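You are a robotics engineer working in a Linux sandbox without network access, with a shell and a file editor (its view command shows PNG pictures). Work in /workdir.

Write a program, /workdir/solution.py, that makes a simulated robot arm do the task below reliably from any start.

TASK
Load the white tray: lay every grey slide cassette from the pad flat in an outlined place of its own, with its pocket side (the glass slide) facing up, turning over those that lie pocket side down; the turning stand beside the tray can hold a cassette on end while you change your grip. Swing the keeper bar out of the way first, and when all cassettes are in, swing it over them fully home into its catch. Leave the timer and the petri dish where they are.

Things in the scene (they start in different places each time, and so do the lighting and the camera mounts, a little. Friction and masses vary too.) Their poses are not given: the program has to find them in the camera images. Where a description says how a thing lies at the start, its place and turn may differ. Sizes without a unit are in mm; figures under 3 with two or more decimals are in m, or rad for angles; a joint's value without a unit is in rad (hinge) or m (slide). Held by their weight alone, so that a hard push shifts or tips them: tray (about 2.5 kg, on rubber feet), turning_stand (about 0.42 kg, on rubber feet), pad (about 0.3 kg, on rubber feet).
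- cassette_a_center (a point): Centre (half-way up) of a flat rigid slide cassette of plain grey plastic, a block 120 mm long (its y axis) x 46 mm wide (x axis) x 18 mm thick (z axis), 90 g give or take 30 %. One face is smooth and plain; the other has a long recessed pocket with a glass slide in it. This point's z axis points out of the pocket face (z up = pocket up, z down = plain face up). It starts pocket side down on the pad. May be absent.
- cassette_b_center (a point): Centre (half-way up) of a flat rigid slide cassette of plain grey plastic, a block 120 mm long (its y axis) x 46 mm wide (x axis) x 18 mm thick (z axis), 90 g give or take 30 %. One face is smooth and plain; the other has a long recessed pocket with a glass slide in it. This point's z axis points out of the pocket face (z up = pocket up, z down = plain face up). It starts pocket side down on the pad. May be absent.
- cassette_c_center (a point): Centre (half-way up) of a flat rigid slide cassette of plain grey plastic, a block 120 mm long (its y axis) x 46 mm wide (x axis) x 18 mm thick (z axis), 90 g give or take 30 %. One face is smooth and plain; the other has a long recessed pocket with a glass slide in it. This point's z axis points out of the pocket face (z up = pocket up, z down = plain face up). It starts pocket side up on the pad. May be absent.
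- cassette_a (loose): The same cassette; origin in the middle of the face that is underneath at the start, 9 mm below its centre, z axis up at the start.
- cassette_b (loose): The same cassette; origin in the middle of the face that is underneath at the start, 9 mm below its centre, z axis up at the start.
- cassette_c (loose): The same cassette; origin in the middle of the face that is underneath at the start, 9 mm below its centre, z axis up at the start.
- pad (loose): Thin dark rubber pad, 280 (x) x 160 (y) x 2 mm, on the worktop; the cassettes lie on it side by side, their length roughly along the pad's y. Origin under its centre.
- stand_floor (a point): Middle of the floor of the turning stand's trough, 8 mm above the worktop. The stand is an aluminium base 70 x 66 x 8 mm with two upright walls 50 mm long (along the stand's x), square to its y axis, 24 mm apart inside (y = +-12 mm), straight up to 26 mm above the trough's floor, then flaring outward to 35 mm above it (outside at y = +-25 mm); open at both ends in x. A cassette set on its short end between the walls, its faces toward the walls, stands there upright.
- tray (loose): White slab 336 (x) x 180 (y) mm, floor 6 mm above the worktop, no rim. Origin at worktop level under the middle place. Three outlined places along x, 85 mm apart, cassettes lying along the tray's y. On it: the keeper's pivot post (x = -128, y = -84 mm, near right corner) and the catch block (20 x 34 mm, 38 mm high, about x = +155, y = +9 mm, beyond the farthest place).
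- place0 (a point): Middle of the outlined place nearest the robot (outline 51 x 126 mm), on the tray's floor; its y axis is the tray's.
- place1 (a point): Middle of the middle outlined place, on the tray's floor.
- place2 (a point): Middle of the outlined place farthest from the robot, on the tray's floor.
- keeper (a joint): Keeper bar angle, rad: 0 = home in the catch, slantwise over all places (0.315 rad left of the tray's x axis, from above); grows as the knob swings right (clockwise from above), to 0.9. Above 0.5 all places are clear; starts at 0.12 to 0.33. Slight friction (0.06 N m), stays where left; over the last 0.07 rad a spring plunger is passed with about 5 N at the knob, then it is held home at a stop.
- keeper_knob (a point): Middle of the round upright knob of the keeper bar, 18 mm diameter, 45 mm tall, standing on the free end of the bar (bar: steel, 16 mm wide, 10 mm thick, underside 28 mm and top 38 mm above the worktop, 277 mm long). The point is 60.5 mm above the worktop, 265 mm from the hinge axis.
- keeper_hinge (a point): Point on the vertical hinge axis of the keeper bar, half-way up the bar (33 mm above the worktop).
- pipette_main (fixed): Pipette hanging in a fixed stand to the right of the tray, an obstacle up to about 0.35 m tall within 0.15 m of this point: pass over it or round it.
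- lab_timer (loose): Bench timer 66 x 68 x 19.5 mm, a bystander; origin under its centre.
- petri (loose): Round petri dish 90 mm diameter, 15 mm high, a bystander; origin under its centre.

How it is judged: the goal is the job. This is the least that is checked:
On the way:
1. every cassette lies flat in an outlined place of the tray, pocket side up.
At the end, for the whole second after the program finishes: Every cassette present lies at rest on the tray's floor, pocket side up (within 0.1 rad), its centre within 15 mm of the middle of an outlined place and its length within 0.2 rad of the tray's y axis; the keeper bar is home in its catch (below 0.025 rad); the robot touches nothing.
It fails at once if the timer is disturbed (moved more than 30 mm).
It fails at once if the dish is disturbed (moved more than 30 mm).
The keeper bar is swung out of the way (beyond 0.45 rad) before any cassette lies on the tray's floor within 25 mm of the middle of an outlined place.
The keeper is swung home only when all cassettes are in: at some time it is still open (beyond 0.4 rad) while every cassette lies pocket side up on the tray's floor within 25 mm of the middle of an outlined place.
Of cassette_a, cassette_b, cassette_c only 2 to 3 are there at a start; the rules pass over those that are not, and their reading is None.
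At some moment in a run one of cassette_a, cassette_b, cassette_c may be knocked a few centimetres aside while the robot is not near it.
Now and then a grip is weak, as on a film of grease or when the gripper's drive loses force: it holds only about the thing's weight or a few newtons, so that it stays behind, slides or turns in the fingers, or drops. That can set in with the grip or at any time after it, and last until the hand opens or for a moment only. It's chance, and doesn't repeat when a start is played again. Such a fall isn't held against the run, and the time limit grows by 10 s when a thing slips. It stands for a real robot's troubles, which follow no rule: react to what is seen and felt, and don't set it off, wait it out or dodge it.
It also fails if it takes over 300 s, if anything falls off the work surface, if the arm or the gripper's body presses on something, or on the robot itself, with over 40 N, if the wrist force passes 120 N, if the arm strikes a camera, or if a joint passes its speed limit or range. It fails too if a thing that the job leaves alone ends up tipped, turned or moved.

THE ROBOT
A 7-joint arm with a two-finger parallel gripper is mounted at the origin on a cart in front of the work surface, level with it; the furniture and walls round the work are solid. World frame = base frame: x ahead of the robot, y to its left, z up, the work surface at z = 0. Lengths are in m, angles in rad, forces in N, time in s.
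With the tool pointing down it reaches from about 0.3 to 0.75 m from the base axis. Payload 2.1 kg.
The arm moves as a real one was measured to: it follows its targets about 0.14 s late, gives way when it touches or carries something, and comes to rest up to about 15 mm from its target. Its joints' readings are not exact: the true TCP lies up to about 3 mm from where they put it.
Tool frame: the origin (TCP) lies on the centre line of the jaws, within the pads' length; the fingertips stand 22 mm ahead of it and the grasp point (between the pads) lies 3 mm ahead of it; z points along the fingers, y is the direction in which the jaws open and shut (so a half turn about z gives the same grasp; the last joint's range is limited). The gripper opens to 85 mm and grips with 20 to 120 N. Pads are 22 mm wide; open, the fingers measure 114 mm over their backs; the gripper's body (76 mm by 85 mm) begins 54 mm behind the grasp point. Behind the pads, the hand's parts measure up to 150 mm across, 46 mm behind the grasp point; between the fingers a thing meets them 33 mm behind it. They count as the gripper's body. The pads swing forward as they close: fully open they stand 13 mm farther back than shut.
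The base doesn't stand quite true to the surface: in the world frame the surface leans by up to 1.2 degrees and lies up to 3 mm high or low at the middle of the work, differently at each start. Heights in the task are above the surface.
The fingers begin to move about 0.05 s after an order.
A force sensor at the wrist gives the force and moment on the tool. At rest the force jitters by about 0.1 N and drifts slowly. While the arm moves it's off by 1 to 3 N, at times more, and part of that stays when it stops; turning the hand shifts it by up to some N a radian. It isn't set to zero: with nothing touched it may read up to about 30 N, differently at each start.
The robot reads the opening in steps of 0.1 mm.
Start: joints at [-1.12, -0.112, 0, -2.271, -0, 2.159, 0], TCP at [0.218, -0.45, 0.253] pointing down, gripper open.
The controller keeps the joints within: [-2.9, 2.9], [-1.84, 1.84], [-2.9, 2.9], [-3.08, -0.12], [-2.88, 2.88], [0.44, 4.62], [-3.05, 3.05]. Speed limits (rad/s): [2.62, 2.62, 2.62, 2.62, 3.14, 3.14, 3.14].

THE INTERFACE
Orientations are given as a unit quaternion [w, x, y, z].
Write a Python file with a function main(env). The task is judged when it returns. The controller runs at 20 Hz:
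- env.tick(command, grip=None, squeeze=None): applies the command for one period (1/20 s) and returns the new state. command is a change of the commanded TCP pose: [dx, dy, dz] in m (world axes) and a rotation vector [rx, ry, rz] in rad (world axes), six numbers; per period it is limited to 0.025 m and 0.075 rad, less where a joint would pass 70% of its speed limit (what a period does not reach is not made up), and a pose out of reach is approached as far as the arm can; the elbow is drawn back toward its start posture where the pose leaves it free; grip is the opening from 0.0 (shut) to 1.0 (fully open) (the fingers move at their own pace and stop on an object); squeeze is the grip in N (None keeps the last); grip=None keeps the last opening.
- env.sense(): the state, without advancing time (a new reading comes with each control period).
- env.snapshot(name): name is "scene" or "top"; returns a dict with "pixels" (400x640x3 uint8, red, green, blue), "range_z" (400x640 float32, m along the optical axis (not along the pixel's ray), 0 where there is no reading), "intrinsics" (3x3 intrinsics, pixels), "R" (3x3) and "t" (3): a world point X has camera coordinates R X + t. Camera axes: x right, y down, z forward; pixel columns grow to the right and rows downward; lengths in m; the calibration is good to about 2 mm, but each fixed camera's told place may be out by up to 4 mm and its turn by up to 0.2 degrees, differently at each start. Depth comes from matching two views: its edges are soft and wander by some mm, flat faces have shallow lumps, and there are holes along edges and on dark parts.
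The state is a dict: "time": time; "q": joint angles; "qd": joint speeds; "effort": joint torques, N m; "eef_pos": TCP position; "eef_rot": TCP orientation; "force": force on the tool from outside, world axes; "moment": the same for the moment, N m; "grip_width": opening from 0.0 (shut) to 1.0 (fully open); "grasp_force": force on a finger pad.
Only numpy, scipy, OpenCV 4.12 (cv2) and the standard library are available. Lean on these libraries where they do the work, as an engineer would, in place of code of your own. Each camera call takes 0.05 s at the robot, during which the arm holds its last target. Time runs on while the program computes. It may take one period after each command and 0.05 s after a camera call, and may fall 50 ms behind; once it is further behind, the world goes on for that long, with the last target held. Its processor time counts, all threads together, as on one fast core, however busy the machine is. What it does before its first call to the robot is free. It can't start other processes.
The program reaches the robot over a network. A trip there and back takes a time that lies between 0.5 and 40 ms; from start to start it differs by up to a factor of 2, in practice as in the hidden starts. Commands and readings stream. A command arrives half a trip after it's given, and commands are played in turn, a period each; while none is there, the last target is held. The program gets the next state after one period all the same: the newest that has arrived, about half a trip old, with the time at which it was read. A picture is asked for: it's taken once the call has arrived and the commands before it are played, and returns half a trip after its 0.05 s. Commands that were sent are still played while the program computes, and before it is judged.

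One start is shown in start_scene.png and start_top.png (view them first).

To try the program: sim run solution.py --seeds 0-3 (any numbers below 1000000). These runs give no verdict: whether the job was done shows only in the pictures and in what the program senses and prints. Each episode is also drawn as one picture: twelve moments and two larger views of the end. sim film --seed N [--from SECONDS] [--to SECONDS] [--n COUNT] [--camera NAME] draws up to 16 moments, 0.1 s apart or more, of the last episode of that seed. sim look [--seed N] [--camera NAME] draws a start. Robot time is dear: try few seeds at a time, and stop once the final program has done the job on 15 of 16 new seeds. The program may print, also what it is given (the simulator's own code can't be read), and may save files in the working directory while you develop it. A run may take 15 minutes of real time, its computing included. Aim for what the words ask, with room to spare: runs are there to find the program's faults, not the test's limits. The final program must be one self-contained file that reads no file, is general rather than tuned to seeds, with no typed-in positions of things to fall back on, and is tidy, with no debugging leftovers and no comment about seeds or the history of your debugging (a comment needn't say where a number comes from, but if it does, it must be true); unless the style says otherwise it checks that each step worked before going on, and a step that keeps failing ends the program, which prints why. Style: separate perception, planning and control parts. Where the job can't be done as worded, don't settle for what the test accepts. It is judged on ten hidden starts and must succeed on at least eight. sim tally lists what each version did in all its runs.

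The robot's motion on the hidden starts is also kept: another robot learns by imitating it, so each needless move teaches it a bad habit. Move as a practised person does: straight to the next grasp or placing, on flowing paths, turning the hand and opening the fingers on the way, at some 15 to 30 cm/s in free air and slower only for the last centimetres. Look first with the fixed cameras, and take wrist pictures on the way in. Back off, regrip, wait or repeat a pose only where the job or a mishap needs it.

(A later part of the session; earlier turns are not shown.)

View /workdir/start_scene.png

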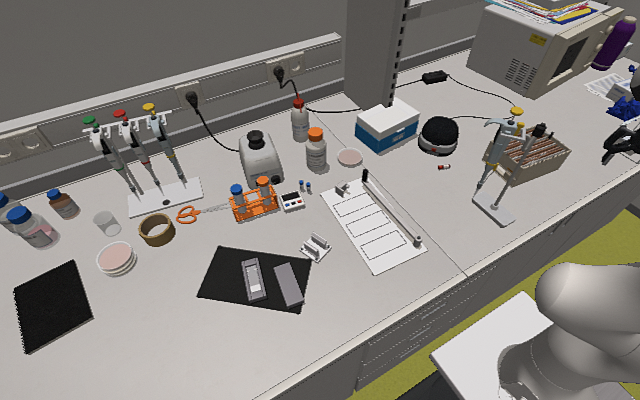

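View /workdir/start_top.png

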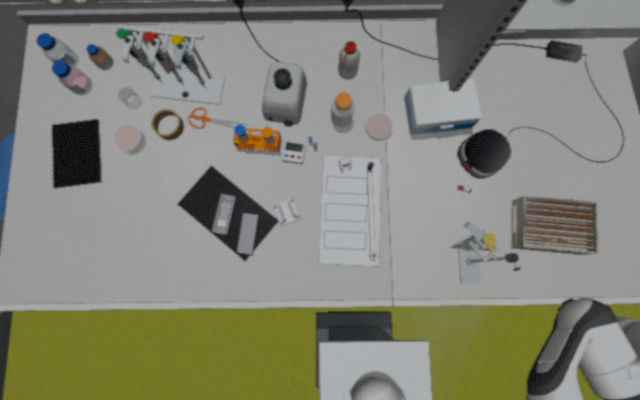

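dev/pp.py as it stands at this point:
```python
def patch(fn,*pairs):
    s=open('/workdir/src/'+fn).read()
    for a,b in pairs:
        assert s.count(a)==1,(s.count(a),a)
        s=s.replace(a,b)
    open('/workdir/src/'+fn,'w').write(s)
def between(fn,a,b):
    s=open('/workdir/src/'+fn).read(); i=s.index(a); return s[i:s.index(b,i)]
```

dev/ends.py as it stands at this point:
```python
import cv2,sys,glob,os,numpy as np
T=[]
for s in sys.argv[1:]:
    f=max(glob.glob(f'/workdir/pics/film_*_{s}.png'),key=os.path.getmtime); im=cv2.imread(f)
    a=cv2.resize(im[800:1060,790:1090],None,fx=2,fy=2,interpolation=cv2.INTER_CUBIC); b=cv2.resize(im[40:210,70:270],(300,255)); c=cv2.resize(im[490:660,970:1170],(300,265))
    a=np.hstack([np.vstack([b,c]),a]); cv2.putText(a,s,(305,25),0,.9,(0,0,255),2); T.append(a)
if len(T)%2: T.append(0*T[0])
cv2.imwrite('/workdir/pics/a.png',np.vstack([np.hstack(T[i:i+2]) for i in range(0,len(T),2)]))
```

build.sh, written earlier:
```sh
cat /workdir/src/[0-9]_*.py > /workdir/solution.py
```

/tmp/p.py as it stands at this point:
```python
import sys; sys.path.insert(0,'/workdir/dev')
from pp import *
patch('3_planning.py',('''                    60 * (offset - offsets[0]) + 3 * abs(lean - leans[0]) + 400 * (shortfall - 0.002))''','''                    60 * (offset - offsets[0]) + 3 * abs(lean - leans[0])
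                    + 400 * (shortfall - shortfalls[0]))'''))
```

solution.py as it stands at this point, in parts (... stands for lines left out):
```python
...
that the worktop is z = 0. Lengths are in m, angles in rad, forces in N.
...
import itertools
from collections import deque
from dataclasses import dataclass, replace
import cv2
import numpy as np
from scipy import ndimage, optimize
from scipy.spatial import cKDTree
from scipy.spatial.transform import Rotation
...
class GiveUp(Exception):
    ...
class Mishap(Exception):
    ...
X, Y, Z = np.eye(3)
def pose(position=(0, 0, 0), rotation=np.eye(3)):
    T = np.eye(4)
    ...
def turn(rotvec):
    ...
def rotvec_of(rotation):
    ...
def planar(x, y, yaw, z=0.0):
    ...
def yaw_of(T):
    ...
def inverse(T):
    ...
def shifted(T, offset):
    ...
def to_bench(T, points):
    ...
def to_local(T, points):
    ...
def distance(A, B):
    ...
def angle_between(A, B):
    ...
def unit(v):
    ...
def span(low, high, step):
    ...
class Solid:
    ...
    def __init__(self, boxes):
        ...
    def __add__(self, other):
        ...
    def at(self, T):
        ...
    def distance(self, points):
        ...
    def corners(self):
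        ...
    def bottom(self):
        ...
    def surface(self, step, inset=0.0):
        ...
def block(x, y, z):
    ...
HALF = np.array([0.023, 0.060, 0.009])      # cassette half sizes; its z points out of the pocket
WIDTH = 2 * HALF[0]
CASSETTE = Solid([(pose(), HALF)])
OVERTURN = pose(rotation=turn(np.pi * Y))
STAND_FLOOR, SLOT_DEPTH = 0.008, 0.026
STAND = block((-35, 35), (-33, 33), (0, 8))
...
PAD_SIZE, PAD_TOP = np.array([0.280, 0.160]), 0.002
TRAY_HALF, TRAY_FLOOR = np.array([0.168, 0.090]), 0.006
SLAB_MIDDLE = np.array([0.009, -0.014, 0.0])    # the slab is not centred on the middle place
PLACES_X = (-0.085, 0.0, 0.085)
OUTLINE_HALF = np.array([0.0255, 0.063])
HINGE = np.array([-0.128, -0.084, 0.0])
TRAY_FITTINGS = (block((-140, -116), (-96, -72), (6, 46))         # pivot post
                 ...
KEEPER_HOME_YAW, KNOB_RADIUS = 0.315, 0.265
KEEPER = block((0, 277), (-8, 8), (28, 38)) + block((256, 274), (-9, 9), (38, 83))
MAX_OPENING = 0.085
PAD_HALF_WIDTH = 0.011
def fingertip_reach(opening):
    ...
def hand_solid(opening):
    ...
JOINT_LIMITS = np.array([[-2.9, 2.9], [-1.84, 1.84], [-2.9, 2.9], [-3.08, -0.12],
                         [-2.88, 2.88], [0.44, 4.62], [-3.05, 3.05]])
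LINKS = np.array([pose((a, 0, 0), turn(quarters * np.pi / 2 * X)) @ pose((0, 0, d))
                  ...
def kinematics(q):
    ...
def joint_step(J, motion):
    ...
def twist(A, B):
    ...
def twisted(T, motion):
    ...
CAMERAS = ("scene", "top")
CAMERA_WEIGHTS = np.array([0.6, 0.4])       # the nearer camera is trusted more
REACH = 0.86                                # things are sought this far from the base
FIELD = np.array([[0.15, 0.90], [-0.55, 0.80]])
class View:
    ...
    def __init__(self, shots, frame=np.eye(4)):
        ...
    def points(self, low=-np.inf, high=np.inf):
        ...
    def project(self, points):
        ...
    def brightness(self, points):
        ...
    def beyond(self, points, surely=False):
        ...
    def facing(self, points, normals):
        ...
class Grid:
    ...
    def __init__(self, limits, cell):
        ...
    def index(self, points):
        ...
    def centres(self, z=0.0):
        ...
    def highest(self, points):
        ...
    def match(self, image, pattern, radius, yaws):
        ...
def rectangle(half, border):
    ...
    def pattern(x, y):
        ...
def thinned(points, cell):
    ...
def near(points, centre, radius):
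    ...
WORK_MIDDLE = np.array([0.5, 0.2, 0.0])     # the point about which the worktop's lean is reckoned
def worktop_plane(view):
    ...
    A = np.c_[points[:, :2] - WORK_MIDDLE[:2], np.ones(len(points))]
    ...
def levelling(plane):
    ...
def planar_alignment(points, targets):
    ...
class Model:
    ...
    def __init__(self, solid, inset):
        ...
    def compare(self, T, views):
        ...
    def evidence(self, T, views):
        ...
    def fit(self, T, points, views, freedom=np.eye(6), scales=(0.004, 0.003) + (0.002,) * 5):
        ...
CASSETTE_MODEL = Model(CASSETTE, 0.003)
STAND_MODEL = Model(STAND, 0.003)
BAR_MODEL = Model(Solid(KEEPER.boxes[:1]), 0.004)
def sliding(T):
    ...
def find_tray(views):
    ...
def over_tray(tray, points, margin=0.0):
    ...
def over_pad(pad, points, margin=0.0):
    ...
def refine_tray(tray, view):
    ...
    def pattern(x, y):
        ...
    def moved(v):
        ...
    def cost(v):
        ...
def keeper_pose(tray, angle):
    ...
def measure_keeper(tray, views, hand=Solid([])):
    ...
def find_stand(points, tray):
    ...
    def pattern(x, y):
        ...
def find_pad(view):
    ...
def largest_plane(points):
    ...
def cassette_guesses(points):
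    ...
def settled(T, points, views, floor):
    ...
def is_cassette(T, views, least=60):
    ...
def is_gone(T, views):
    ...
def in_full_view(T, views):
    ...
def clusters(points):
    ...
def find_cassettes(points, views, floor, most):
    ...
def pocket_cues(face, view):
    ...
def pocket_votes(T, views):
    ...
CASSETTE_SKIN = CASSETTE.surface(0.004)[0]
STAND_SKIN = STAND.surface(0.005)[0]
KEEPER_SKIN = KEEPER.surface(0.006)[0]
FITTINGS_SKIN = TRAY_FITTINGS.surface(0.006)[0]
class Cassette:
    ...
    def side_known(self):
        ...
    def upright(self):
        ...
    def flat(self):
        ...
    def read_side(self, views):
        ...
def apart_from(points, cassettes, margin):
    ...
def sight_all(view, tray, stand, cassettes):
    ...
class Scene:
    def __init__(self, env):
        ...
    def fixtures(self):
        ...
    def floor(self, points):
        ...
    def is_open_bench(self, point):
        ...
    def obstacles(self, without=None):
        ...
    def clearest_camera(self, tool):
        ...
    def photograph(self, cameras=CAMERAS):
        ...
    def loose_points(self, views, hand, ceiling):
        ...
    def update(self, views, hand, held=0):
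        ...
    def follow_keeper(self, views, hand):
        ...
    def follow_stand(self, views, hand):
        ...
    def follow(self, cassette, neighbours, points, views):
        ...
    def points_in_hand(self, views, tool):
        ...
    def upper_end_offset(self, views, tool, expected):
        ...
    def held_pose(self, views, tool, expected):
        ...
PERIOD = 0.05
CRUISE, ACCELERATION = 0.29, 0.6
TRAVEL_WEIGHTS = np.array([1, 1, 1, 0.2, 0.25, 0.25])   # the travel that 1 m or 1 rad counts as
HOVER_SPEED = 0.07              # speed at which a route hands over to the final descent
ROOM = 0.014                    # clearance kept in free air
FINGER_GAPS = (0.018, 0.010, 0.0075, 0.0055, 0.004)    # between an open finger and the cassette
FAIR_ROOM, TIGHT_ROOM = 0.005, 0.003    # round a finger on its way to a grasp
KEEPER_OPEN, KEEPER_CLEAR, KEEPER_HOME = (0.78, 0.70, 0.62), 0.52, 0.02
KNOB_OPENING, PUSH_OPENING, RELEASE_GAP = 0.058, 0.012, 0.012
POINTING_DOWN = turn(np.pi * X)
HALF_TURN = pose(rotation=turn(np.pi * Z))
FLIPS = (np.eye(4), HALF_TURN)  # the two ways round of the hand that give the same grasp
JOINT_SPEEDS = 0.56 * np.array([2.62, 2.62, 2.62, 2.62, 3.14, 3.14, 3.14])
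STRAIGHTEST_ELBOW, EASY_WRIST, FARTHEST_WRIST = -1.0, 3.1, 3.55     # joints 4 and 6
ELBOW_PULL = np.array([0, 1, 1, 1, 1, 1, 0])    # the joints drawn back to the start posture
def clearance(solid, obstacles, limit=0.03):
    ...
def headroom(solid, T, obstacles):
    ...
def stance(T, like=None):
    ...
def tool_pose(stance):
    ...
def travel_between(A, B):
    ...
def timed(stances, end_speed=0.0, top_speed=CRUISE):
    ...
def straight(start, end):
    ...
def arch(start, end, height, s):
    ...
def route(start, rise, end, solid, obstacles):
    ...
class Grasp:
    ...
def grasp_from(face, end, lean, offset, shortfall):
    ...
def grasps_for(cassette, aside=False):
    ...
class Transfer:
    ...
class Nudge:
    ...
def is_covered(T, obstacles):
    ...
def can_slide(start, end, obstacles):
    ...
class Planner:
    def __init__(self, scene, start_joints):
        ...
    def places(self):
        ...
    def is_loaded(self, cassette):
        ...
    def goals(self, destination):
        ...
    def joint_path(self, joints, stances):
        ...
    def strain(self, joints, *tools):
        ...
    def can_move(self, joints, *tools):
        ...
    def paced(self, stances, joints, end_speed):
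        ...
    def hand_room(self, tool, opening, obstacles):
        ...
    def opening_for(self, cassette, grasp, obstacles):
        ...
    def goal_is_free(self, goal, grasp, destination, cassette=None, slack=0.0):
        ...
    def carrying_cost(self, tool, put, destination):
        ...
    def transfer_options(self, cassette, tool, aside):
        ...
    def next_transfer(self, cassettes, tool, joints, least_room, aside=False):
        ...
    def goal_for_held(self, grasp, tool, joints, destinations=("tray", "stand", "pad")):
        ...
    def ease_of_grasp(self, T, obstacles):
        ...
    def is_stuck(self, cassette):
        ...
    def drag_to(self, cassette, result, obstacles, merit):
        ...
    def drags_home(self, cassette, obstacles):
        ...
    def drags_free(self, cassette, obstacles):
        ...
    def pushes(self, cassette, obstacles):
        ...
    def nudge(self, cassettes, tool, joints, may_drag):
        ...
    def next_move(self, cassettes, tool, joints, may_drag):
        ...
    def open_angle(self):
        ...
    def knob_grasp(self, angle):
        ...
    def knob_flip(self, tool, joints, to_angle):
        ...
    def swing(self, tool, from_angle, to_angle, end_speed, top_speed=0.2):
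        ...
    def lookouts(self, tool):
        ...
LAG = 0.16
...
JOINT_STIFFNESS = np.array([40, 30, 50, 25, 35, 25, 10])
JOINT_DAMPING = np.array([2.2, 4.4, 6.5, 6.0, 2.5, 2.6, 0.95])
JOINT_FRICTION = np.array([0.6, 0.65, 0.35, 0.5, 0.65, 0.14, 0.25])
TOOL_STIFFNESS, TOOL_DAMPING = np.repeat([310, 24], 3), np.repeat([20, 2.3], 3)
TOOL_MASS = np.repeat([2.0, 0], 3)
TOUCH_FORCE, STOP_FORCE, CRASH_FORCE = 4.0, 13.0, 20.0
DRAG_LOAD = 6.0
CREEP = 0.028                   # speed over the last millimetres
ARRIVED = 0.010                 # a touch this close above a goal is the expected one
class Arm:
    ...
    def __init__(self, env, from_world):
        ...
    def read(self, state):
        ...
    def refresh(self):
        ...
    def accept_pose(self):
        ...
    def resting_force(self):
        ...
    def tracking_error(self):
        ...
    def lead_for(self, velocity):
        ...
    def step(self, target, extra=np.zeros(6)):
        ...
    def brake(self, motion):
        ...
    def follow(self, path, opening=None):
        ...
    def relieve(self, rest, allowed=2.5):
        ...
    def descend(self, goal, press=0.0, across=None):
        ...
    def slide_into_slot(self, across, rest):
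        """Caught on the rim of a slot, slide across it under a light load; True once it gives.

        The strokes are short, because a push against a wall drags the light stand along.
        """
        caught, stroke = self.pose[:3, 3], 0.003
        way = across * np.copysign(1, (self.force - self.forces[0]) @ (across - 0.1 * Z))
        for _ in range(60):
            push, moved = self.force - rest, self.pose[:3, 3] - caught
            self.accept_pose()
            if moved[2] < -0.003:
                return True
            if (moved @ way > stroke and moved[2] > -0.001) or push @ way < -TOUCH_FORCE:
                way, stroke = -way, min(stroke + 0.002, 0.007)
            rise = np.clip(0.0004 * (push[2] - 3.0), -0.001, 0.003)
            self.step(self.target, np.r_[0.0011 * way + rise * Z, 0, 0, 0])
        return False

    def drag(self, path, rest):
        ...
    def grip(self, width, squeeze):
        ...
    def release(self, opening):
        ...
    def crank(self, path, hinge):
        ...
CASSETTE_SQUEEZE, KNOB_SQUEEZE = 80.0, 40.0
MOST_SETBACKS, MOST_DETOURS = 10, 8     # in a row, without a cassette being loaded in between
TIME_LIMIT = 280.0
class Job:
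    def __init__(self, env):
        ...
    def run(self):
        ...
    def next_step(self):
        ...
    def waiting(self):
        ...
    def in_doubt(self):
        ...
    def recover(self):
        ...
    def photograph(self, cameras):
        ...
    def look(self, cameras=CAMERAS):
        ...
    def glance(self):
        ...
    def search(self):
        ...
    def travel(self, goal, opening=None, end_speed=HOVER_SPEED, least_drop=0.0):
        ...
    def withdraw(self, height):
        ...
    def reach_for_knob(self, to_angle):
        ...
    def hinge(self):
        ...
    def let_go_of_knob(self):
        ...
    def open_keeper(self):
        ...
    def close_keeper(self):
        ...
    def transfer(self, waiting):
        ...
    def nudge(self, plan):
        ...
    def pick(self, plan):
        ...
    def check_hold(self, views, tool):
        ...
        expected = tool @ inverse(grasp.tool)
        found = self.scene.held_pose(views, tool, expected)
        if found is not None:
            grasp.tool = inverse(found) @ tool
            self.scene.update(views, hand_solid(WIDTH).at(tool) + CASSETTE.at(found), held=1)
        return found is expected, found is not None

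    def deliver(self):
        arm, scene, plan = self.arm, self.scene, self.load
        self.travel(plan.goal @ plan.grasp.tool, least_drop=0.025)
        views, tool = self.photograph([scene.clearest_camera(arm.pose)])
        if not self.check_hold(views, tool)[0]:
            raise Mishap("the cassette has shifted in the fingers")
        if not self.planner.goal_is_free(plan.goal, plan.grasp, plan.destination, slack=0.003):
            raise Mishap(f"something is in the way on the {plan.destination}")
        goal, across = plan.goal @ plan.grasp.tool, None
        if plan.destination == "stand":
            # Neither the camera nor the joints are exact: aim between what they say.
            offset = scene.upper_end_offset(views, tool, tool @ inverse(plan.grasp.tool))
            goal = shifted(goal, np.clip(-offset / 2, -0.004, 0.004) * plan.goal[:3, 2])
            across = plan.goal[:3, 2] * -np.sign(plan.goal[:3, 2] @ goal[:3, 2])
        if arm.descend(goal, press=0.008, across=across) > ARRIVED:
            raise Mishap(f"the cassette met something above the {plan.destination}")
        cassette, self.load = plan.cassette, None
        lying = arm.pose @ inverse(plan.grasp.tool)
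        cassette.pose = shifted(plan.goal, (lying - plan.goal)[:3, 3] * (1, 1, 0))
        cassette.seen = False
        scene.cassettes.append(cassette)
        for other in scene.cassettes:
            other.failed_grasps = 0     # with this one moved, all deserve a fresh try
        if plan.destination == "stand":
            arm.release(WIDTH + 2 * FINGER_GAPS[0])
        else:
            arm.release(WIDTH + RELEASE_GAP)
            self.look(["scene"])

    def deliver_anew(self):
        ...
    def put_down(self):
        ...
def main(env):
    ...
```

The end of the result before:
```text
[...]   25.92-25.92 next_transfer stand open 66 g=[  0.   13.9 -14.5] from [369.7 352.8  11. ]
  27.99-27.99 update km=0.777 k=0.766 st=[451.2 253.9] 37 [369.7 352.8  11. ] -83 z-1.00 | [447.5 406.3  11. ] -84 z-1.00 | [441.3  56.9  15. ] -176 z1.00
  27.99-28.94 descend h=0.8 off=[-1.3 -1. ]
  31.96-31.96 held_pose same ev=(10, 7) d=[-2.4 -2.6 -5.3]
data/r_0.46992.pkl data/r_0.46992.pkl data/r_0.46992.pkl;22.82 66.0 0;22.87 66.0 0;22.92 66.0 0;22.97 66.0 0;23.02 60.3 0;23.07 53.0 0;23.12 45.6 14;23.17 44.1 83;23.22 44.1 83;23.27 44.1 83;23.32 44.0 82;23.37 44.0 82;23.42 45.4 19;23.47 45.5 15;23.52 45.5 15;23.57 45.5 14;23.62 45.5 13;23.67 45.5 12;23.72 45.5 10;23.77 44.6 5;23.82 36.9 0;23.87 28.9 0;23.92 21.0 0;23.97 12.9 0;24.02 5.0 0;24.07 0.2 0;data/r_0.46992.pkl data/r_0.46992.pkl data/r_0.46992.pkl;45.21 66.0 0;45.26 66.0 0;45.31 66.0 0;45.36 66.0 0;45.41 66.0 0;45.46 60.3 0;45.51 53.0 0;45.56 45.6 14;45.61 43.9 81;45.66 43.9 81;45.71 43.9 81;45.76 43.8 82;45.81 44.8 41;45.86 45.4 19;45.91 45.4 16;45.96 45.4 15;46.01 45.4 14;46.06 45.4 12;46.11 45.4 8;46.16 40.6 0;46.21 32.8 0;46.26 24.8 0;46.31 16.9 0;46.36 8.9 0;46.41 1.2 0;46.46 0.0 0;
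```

```bash
cd /workdir && export OMP_NUM_THREADS=1 OPENBLAS_NUM_THREADS=1 && cat > /tmp/p.py <<'E'
import sys; sys.path.insert(0,'/workdir/dev')
from pp import *
patch('4_control.py',('for _ in range(60):','for _ in range(45):'))
patch('5_job.py',(between('5_job.py','    def deliver(self)','        cassette, self.load = plan.cassette, None'),'''    def deliver(self):
        arm, scene, plan = self.arm, self.scene, self.load
        goal = plan.goal @ plan.grasp.tool
        self.travel(goal, least_drop=0.025)
        views, tool = self.photograph([scene.clearest_camera(arm.pose)])
        if not self.check_hold(views, tool)[0]:
            raise Mishap("the cassette has shifted in the fingers")
        if not self.planner.goal_is_free(plan.goal, plan.grasp, plan.destination, slack=0.003):
            raise Mishap(f"something is in the way on the {plan.destination}")
        if plan.destination == "stand":
            # Neither the camera nor the joints are exact: aim between what they say.
            offset = scene.upper_end_offset(views, tool, tool @ inverse(plan.grasp.tool))
            aim = shifted(goal, np.clip(-offset / 2, -0.004, 0.004) * plan.goal[:3, 2])
            across = plan.goal[:3, 2] * -np.sign(plan.goal[:3, 2] @ goal[:3, 2])
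            # One that has slid down in the fingers meets the trough's floor early.
            arrived = arm.descend(aim, press=0.008, across=across) < SLOT_DEPTH
        else:
            arrived = arm.descend(goal, press=0.008) < ARRIVED
        if not arrived:
            raise Mishap(f"the cassette met something above the {plan.destination}")
        self.let_go_of_cassette()

    def let_go_of_cassette(self):
        arm, scene, plan = self.arm, self.scene, self.load
'''))
E
python3 /tmp/p.py && sh dev/build.sh && awk 'length>100{print FILENAME": "FNR": "$0}' solution.py; sed -n '/^# Planning/,$p' solution.py | sed -n '135,480p'
```

```text
def grasp_from(face, end, lean, offset, shortfall):
    """The tool's pose with the wrist on the side of `face`, leaning towards `end`. The pads'
    hold is centred `offset` towards that end, and stops `shortfall` before the far face."""
    jaws = np.cross(face, end)
    approach = -(np.cos(lean) * face + np.sin(lean) * end)
    corner = PAD_HALF_WIDTH * np.sin(lean)
    tip = (corner + shortfall - HALF[2]) * face + (offset - corner) * end
    axes = np.c_[np.cross(jaws, approach), jaws, approach]
    return pose(tip - fingertip_reach(WIDTH) * approach, axes)


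def grasps_for(cassette, aside=False):
    """The ways to take a cassette, and where they lead: to the tray, the stand, or (if it is
    only to be laid `aside`) the pad.

    One that lies pocket up goes straight to the tray. One that lies pocket down is taken
    with the hand leaning, so that a quarter turn stands it on end. From there it is taken
    from the pocket side, and a second quarter turn lays it pocket up.
    """
    up = cassette.pose[2, :3]
    face = -Z if cassette.flat and up[2] < 0 else Z
    destination = "pad" if aside else "tray" if face is Z else "stand"
    ends, leans, offsets = (Y, -Y), (np.pi / 4,), (0.008, 0.022, 0.036, 0.05)
    if cassette.upright:
        ends = (np.sign(up[1]) * Y,)
    elif not cassette.flat:
        ends = ()
    elif destination == "stand":
        leans = (np.pi / 4, 0.56)
    else:
        leans, offsets = (0, 0.4, np.pi / 4), (0, 0.016, 0.032, 0.048)
    on_floor = abs(up[2]) > 0.999 and cassette.pose[2, 3] < 0.02
    shortfalls = (0.002,) if on_floor else (0.002, 0.007)
    choices = itertools.product(ends, leans, offsets, shortfalls)
    grasps = [Grasp(grasp_from(face, end, lean, offset, shortfall),
                    60 * (offset - offsets[0]) + 3 * abs(lean - leans[0])
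                    + 400 * (shortfall - shortfalls[0]))
              for end, lean, offset, shortfall in choices]
    return grasps, destination


@dataclass(eq=False)
class Transfer:
    cassette: Cassette
    grasp: Grasp
    opening: float          # of the fingers on the way in
    destination: str
    goal: np.ndarray        # the cassette's pose when it is set down
    setbacks: int = 0


@dataclass(eq=False)
class Nudge:
    """A fingertip stroke that moves a cassette which cannot be grasped where it lies."""
    cassette: Cassette
    start: np.ndarray       # tool poses
    end: np.ndarray
    opening: float
    from_above: bool        # the fingertips bear on its top, not against its side
    result: np.ndarray      # its pose afterwards; None if it is toppled
    merit: float


def is_covered(T, obstacles):
    """Whether something is in the way of lifting a cassette."""
    return clearance(CASSETTE.at(shifted(T, 0.02 * Z)), obstacles) < -0.005


def can_slide(start, end, obstacles):
    """Whether a cassette can slide between two poses without running into anything new."""
    gaps = [clearance(CASSETTE.at(twisted(start, share * twist(start, end))), obstacles)
            for share in np.linspace(0, 1, 5)]
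    return min(gaps) >= min(gaps[0], 0.004) - 0.005 and gaps[-1] > -0.007


class Planner:
    def __init__(self, scene, start_joints):
        self.scene, self.start_joints = scene, np.array(start_joints)

    def places(self):
        return [self.scene.tray @ pose((x, 0, TRAY_FLOOR + HALF[2])) for x in PLACES_X]

    def is_loaded(self, cassette):
        T = cassette.pose
        square = abs(T[:3, 1] @ self.scene.tray[:3, 1]) > np.cos(0.13)
        return (square and T[2, 2] > np.cos(0.07) and cassette.side_known
                and any(distance(T, place) < 0.011 for place in self.places()))

    def goals(self, destination):
        """The cassette poses that a destination offers."""
        scene = self.scene
        if destination == "tray":
            spots = self.places()
            spots[2] = shifted(spots[2], -0.003 * scene.tray[:3, 0])   # finger room at the catch
        elif destination == "stand":
            spots = [scene.stand @ pose((STAND_FLOOR + HALF[1]) * Z, turn(sign * np.pi / 2 * X))
                     for sign in (-1, 1)]
            return spots + [T @ OVERTURN for T in spots]
        else:
            spots = [scene.pad @ planar(x, 0, yaw, PAD_TOP + HALF[2])
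                     for x in span(-0.09, 0.09, 0.045) for yaw in (0, 0.5, np.pi / 2)]
            spots += [T @ OVERTURN for T in spots]
        return spots + [T @ HALF_TURN for T in spots]

    def joint_path(self, joints, stances):
        """The joints along a path, as the robot's controller will choose them."""
        to_world, path = inverse(self.scene.from_world), [np.array(joints)]
        for point in stances:
            q, wanted = path[-1], to_world @ tool_pose(point)
            for pull in (1.3 / len(stances) * ELBOW_PULL * (self.start_joints - q), np.zeros(7)):
                T, J = kinematics(q)
                q = q + pull + joint_step(J, twist(T, wanted) - J @ pull)
            path.append(q)
        return np.array(path[1:])

    def strain(self, joints, *tools):
        """A penalty for the postures on the way through some tool poses; infinite if too hard."""
        penalty = 0.0
        for start, end in zip(tools, tools[1:]):
            path = self.joint_path(joints, arch(start, end, 0.06, np.linspace(0.125, 1, 8)))
            margin = min((path - JOINT_LIMITS[:, 0]).min(), (JOINT_LIMITS[:, 1] - path).min())
            elbow, wrist = path[:, 3].max(), path[:, 5].max()
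            cramped = np.hypot(*to_bench(end, -0.26 * Z)[:2]) < 0.25
            if margin < 0.12 or elbow > STRAIGHTEST_ELBOW or wrist > FARTHEST_WRIST or cramped:
                return np.inf
            joints, penalty = path[-1], max(penalty, 10 * (wrist - EASY_WRIST))
        return penalty

    def can_move(self, joints, *tools):
        return self.strain(joints, *tools) < np.inf

    def paced(self, stances, joints, end_speed):
        """Time a path so that no joint is hurried."""
        marks = np.unique(np.linspace(0, len(stances) - 1, 20).astype(int))
        travel = np.linalg.norm(np.diff(stances[marks], axis=0) * TRAVEL_WEIGHTS, axis=1)
        turning = np.abs(np.diff(self.joint_path(joints, stances[marks]), axis=0))
        speeds = (travel + 1e-6) / (np.max(turning / JOINT_SPEEDS, axis=1) + 1e-6)
        speeds = np.interp(np.arange(len(stances)), (marks[1:] + marks[:-1]) / 2, speeds)
        return timed(stances, end_speed, np.clip(speeds, 0.08, CRUISE))

    def hand_room(self, tool, opening, obstacles):
        """The hand's least clearance at a pose and just above it; negative if it digs in."""
        hand = hand_solid(opening)
        corners = hand.at(tool).corners()
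        if tool[2, 2] > -0.5 or np.min(corners[:, 2] - self.scene.floor(corners)) < -0.004:
            return -1.0
        return min(clearance(hand.at(T), obstacles, 0.02) for T in (tool, shifted(tool, 0.025 * Z)))

    def opening_for(self, cassette, grasp, obstacles):
        """The opening that leaves the fingers most room on both their sides, and that room."""
        tool, best = cassette.pose @ grasp.tool, (-1.0, None)
        for gap in FINGER_GAPS if cassette.upright else FINGER_GAPS[1:]:
            if gap > best[0]:
                opening = WIDTH + 2 * gap
                room = min(gap, self.hand_room(tool, opening, obstacles))
                best = max(best, (room, opening), key=lambda option: option[0])
        return best

    def goal_is_free(self, goal, grasp, destination, cassette=None, slack=0.0):
        """Whether the cassette and the hand both fit at a goal."""
        obstacles = self.scene.obstacles(without=cassette)
        if destination == "stand":
            others = [c for c in self.scene.cassettes if c is not cassette]
            taken = any(clearance(CASSETTE.at(goal), to_bench(c.pose, CASSETTE_SKIN)) < 0.004
                        for c in others)
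        else:
            needed = 0.006 if destination == "tray" else 0.02
            taken = clearance(CASSETTE.at(goal), obstacles) < needed - slack
        if taken:
            return False
        return self.hand_room(goal @ grasp.tool, WIDTH + RELEASE_GAP, obstacles) > 0.001 - slack

    def carrying_cost(self, tool, put, destination):
        """The travel time between two tool poses, plus a penalty for an awkward goal.

        On the pad, a cassette is best taken up again if it lies near, and across the arm's
        reach. At the tray, the hand should lean away from the keeper; at the stand too, because
        the lean at the tray repeats the lean there.
        """
        if destination == "pad":
            outward = put[:3, 3] * (1, 1, 0)
            penalty = 10 * np.linalg.norm(outward) - 6 * abs(put[:3, 1] @ unit(outward)) + 6
        else:
            towards_keeper = max(0.0, put[:3, 2] @ self.scene.tray[:3, 1])
            penalty = towards_keeper * (12.0 if destination == "tray" else 4.0)
        return travel_between(tool, put) / CRUISE + penalty

    def transfer_options(self, cassette, tool, aside):
        """Every (cost, cassette, grasp, flip of the hand, destination, goal), unchecked."""
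        grasps, destination = grasps_for(cassette, aside)
        goals = self.goals(destination)
        for grasp, flip in itertools.product(grasps, FLIPS):
            pick = cassette.pose @ grasp.tool @ flip
            cost = grasp.penalty + travel_between(tool, pick) / CRUISE - 20 * cassette.upright
            for goal in goals:
                put = goal @ grasp.tool @ flip
                if max(pick[2, 2], put[2, 2]) < -0.5:
                    total = cost + self.carrying_cost(pick, put, destination)
                    yield total, cassette, grasp, flip, destination, goal

    def next_transfer(self, cassettes, tool, joints, least_room, aside=False):
        """The quickest transfer that has room for the fingers; None if there is none."""
        obstacles = {c: self.scene.obstacles(without=c) for c in cassettes}
        uncovered = [c for c in cassettes if not is_covered(c.pose, obstacles[c])]
        options = [option for c in uncovered for option in self.transfer_options(c, tool, aside)]
        options.sort(key=lambda option: option[0])
        openings, free, best, best_cost = {}, {}, None, np.inf
        for cost, cassette, grasp, flip, destination, goal in options:
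            if cost >= best_cost:
                break
            if grasp not in openings:
                openings[grasp] = self.opening_for(cassette, grasp, obstacles[cassette])
            room, opening = openings[grasp]
            cost += 900 * max(0.0, 0.0075 - room)
            if room < least_room + 0.002 * cassette.failed_grasps or cost >= best_cost:
                continue
            if (grasp, id(goal)) not in free:
                free[grasp, id(goal)] = self.goal_is_free(goal, grasp, destination, cassette)
            if not free[grasp, id(goal)]:
                continue
            held = Grasp(grasp.tool @ flip)
            cost += self.strain(joints, tool, cassette.pose @ held.tool, goal @ held.tool)
            if cost < best_cost:
                best, best_cost = Transfer(cassette, held, opening, destination, goal), cost
        return best

    def goal_for_held(self, grasp, tool, joints, destinations=("tray", "stand", "pad")):
        """The first of the destinations, and a goal there, that suits a cassette in the hand."""
        for destination in destinations:
            goals = sorted(self.goals(destination),
                           key=lambda T: self.carrying_cost(tool, T @ grasp.tool, destination))
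            for goal in goals:
                if (self.goal_is_free(goal, grasp, destination)
                        and self.can_move(joints, tool, goal @ grasp.tool)):
                    return destination, goal
        return None

    def ease_of_grasp(self, T, obstacles):
        """The finger room that a cassette would have, less a little for an awkward grasp."""
        cassette = Cassette(T)
        grasps = [grasp for grasp in grasps_for(cassette)[0] if grasp.penalty < 3]
        rooms = [self.opening_for(cassette, grasp, obstacles)[0] for grasp in grasps]
        return max(min(room, 0.008) - 0.0006 * grasp.penalty for grasp, room in zip(grasps, rooms))

    def is_stuck(self, cassette):
        """Whether the fingers cannot get round a cassette, as opposed to the arm not reaching."""
        obstacles = self.scene.obstacles(without=cassette)
        return (not cassette.flat or cassette.failed_grasps > 0
                or is_covered(cassette.pose, obstacles)
                or self.ease_of_grasp(cassette.pose, obstacles) < FAIR_ROOM)

    def drag_to(self, cassette, result, obstacles, merit):
        """The stroke, if any has room, that draws a cassette along with the fingertips on top."""
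        T = cassette.pose
        upward = np.eye(4) if T[2, 2] > 0 else OVERTURN
        for offset, opening in ((0, 0.045), (-0.03, 0.025), (0.03, 0.025)):
            touch = upward @ pose((0, offset, HALF[2] + fingertip_reach(opening)), POINTING_DOWN)
            if min(self.hand_room(P @ touch, opening, obstacles) for P in (T, result)) > TIGHT_ROOM:
                yield Nudge(cassette, T @ touch, result @ touch, opening, True, result, merit)
                return

    def drags_home(self, cassette, obstacles):
        """The drags that take a cassette, lying pocket up on the tray, into a place close by."""
        T = cassette.pose
        for goal in self.goals("tray"):
            if (distance(T, goal) < 0.1 and angle_between(T, goal) < 0.6
                    and clearance(CASSETTE.at(goal), obstacles) > 0.006
                    and can_slide(T, goal, obstacles)):
                yield from self.drag_to(cassette, goal, obstacles, -distance(T, goal))

    def drags_free(self, cassette, obstacles):
        """The drags that give a cassette on the tray room to be grasped."""
        T = cassette.pose
        for axis, length in itertools.product((0, 1), (-0.05, -0.025, 0.025, 0.05)):
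            result = shifted(T, length * unit(T[:3, axis] * (1, 1, 0)))
            if can_slide(T, result, obstacles) and not is_covered(result, obstacles):
                merit = self.ease_of_grasp(result, obstacles) - 0.02 * abs(length)
                yield from self.drag_to(cassette, result, obstacles, merit)

    def pushes(self, cassette, obstacles):
        """The pushes against a cassette's sides that have room.

        One that lies flat is slid to where it can be grasped. Any other is pushed near its
        top, to topple it, and best from its pocket side.
        """
        T = cassette.pose
        corners = CASSETTE.at(T).corners()
        height = T[2, 3] - 0.005 if cassette.flat else corners[:, 2].max() - 0.009
        for axis, sign in itertools.product(np.flatnonzero(np.abs(T[2, :3]) < 0.7), (-1, 1)):
            way = sign * unit(T[:3, axis] * (1, 1, 0))
            back = np.max((T[:3, 3] - corners) @ way) + PAD_HALF_WIDTH
            for length in (0.03, 0.05, 0.07, 0.09):
                stroke = T[:3, 3] + np.outer(np.linspace(-back - 0.01, length - back, 5), way)
                tip = max(height, self.scene.floor(stroke).max() + 0.006)
                start, end = (planar(x, y, np.arctan2(way[1], way[0]), tip)
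                              @ pose(fingertip_reach(PUSH_OPENING) * Z, POINTING_DOWN)
                              for x, y, _ in stroke[[0, -1]])
                result = shifted(T, length * way)
                room = min(self.hand_room(tool, PUSH_OPENING, obstacles) for tool in (start, end))
                if not (room > 0.001 and can_slide(T, result, obstacles)
                        and self.scene.is_open_bench(result[:3, 3])):
                    break
                merit = 0.2 * min(room, 0.008) - 0.02 * length
                if not cassette.flat:
                    merit += 0.3 * clearance(CASSETTE.at(result), obstacles, 0.01)
                    merit += (axis == 2) * (0.01 - 0.001 * sign)
                    yield Nudge(cassette, start, end, PUSH_OPENING, False, None, merit)
                elif not is_covered(result, obstacles):
                    merit += self.ease_of_grasp(result, obstacles)
                    yield Nudge(cassette, start, end, PUSH_OPENING, False, result, merit)

    def nudge(self, cassettes, tool, joints, may_drag):
        """The best stroke for cassettes that cannot be grasped; None if there is none.

        Dragging needs a slippery floor: the tray is one, the rubber pad is not.
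        """
        obstacles = {c: self.scene.obstacles(without=c) for c in cassettes}
        on_tray = [c for c in cassettes if may_drag and abs(c.pose[2, 2]) > 0.98
                   and over_tray(self.scene.tray, c.pose[:3, 3], 0.03)]
        homeward = (n for c in on_tray for n in self.drags_home(c, obstacles[c]))
        freeing = itertools.chain((n for c in on_tray for n in self.drags_free(c, obstacles[c])),
                                  (n for c in cassettes for n in self.pushes(c, obstacles[c])))
        for options in (homeward, freeing):
            for n in sorted(options, key=lambda n: -n.merit):
                for flip in sorted(FLIPS, key=lambda flip: travel_between(tool, n.start @ flip)):
                    if self.can_move(joints, tool, n.start @ flip, n.end @ flip):
                        return replace(n, start=n.start @ flip, end=n.end @ flip)
        return None

    def next_move(self, cassettes, tool, joints, may_drag):
        """The most promising Transfer or Nudge for the cassettes; None if there is none."""
        hopeful = [c for c in cassettes if c.failed_grasps < 2]
        return (self.next_transfer(hopeful, tool, joints, FAIR_ROOM)
                or self.nudge(list(filter(self.is_stuck, cassettes)), tool, joints, may_drag)
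                or self.next_transfer(hopeful, tool, joints, TIGHT_ROOM)
                or self.next_transfer(hopeful, tool, joints, FAIR_ROOM, aside=True)
                or self.nudge(cassettes, tool, joints, True))

    def open_angle(self):
        """The widest opening of the keeper that keeps the hand and the bar off other things."""
        clutter = self.scene.clutter
        for angle in KEEPER_OPEN:
            bar = KEEPER.at(keeper_pose(self.scene.tray, angle))
            hand_room = self.hand_room(self.knob_grasp(angle), MAX_OPENING, clutter)
            if min(hand_room, clearance(bar, clutter)) > ROOM:
                break
```

```bash
cd /workdir && md5sum solution.py; sim run solution.py --seeds 300-303 | grep -v drawn && python3 dev/ends.py 300 301 302 303
```

View /workdir/pics/a.png

```text
6f7c9f3c118e1ce32dea9da5f9f4ae8b  solution.py
seed 300: ran (52.77 s, 0.78 s of it while the program computed)
  peaks (forces smoothed over 0.04 s; joint_speed as a share of its limit): {'wrist_N': 7.46, 'joint_speed': 0.57}
  printed:
    Done: every cassette is in the tray and the keeper is home.
seed 301: ran (52.6 s, 0.79 s of it while the program computed)
  peaks (forces smoothed over 0.04 s; joint_speed as a share of its limit): {'wrist_N': 10.38, 'joint_speed': 0.56}
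  printed:
    Done: every cassette is in the tray and the keeper is home.
seed 302: ran (46.16 s, 0.44 s of it while the program computed)
  peaks (forces smoothed over 0.04 s; joint_speed as a share of its limit): {'wrist_N': 9.64, 'joint_speed': 0.57}
  printed:
    Done: every cassette is in the tray and the keeper is home.
seed 303: ran (50.68 s, 0.72 s of it while the program computed)
  peaks (forces smoothed over 0.04 s; joint_speed as a share of its limit): {'wrist_N': 10.15, 'joint_speed': 0.47}
  printed:
    20.3 s: the fingers lost their hold
    Done: every cassette is in the tray and the keeper is home.
4 run
```

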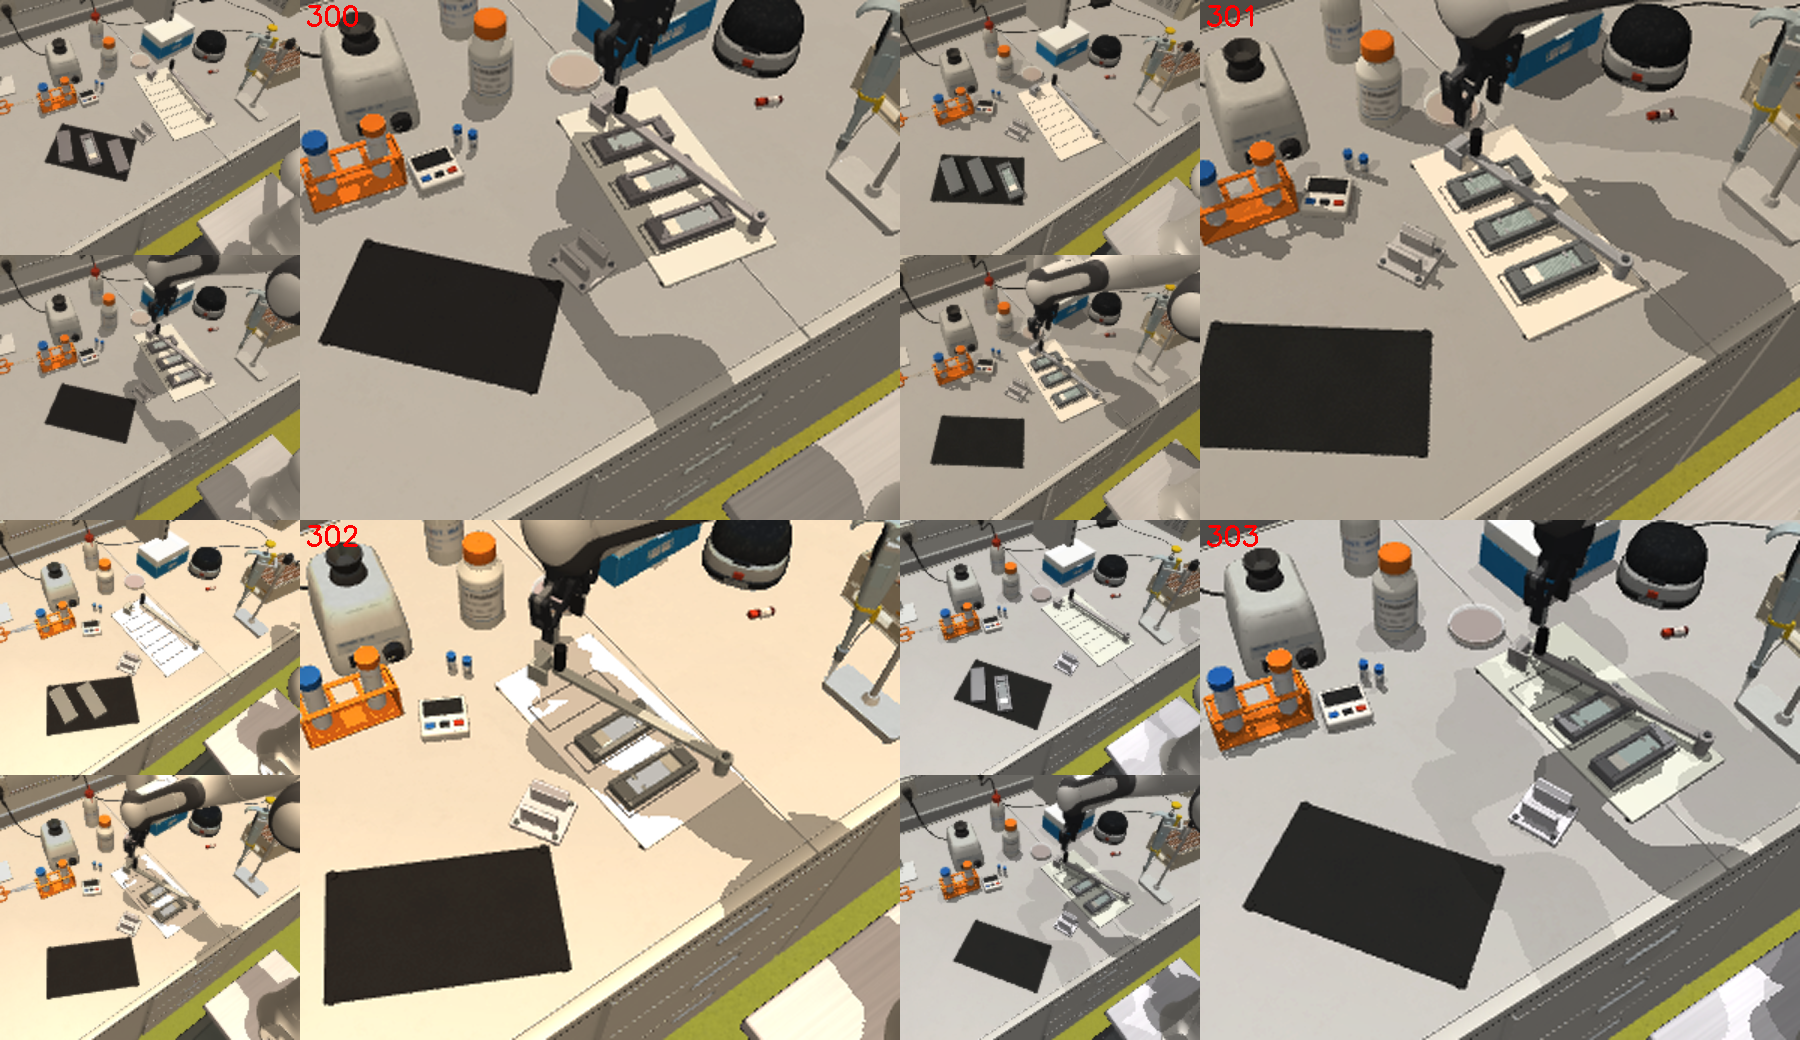

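```bash
cd /workdir && python3 -c "
import cv2,glob
im=cv2.imread(glob.glob('pics/film_*_302.png')[-1]); cv2.imwrite('pics/b.png',cv2.resize(im[860:970,885:1020],None,fx=8,fy=8,interpolation=cv2.INTER_CUBIC))"; sim run solution.py --seeds 304-307 | grep -v drawn && python3 dev/ends.py 304 305 306 307
```

View /workdir/pics/b.png

View /workdir/pics/a.png

```text
seed 304: ran (52.31 s, 0.64 s of it while the program computed)
  peaks (forces smoothed over 0.04 s; joint_speed as a share of its limit): {'wrist_N': 8.45, 'joint_speed': 0.57}
  printed:
    Done: every cassette is in the tray and the keeper is home.
seed 305: ran (57.48 s, 0.83 s of it while the program computed)
  peaks (forces smoothed over 0.04 s; joint_speed as a share of its limit): {'wrist_N': 10.03, 'joint_speed': 0.57}
  printed:
    27.5 s: something is in the way on the tray
    Done: every cassette is in the tray and the keeper is home.
seed 306: ran (51.31 s, 0.79 s of it while the program computed)
  peaks (forces smoothed over 0.04 s; joint_speed as a share of its limit): {'wrist_N': 7.58, 'joint_speed': 0.57}
  printed:
    Done: every cassette is in the tray and the keeper is home.
seed 307: ran (65.33 s, 1.29 s of it while the program computed)
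  peaks (forces smoothed over 0.04 s; joint_speed as a share of its limit): {'wrist_N': 11.78, 'joint_speed': 0.57}
  printed:
    3.8 s: a cassette cannot be made out
    5.9 s: a cassette cannot be made out
    23.4 s: the cassette is not where it was
    Done: every cassette is in the tray and the keeper is home.
4 run
```

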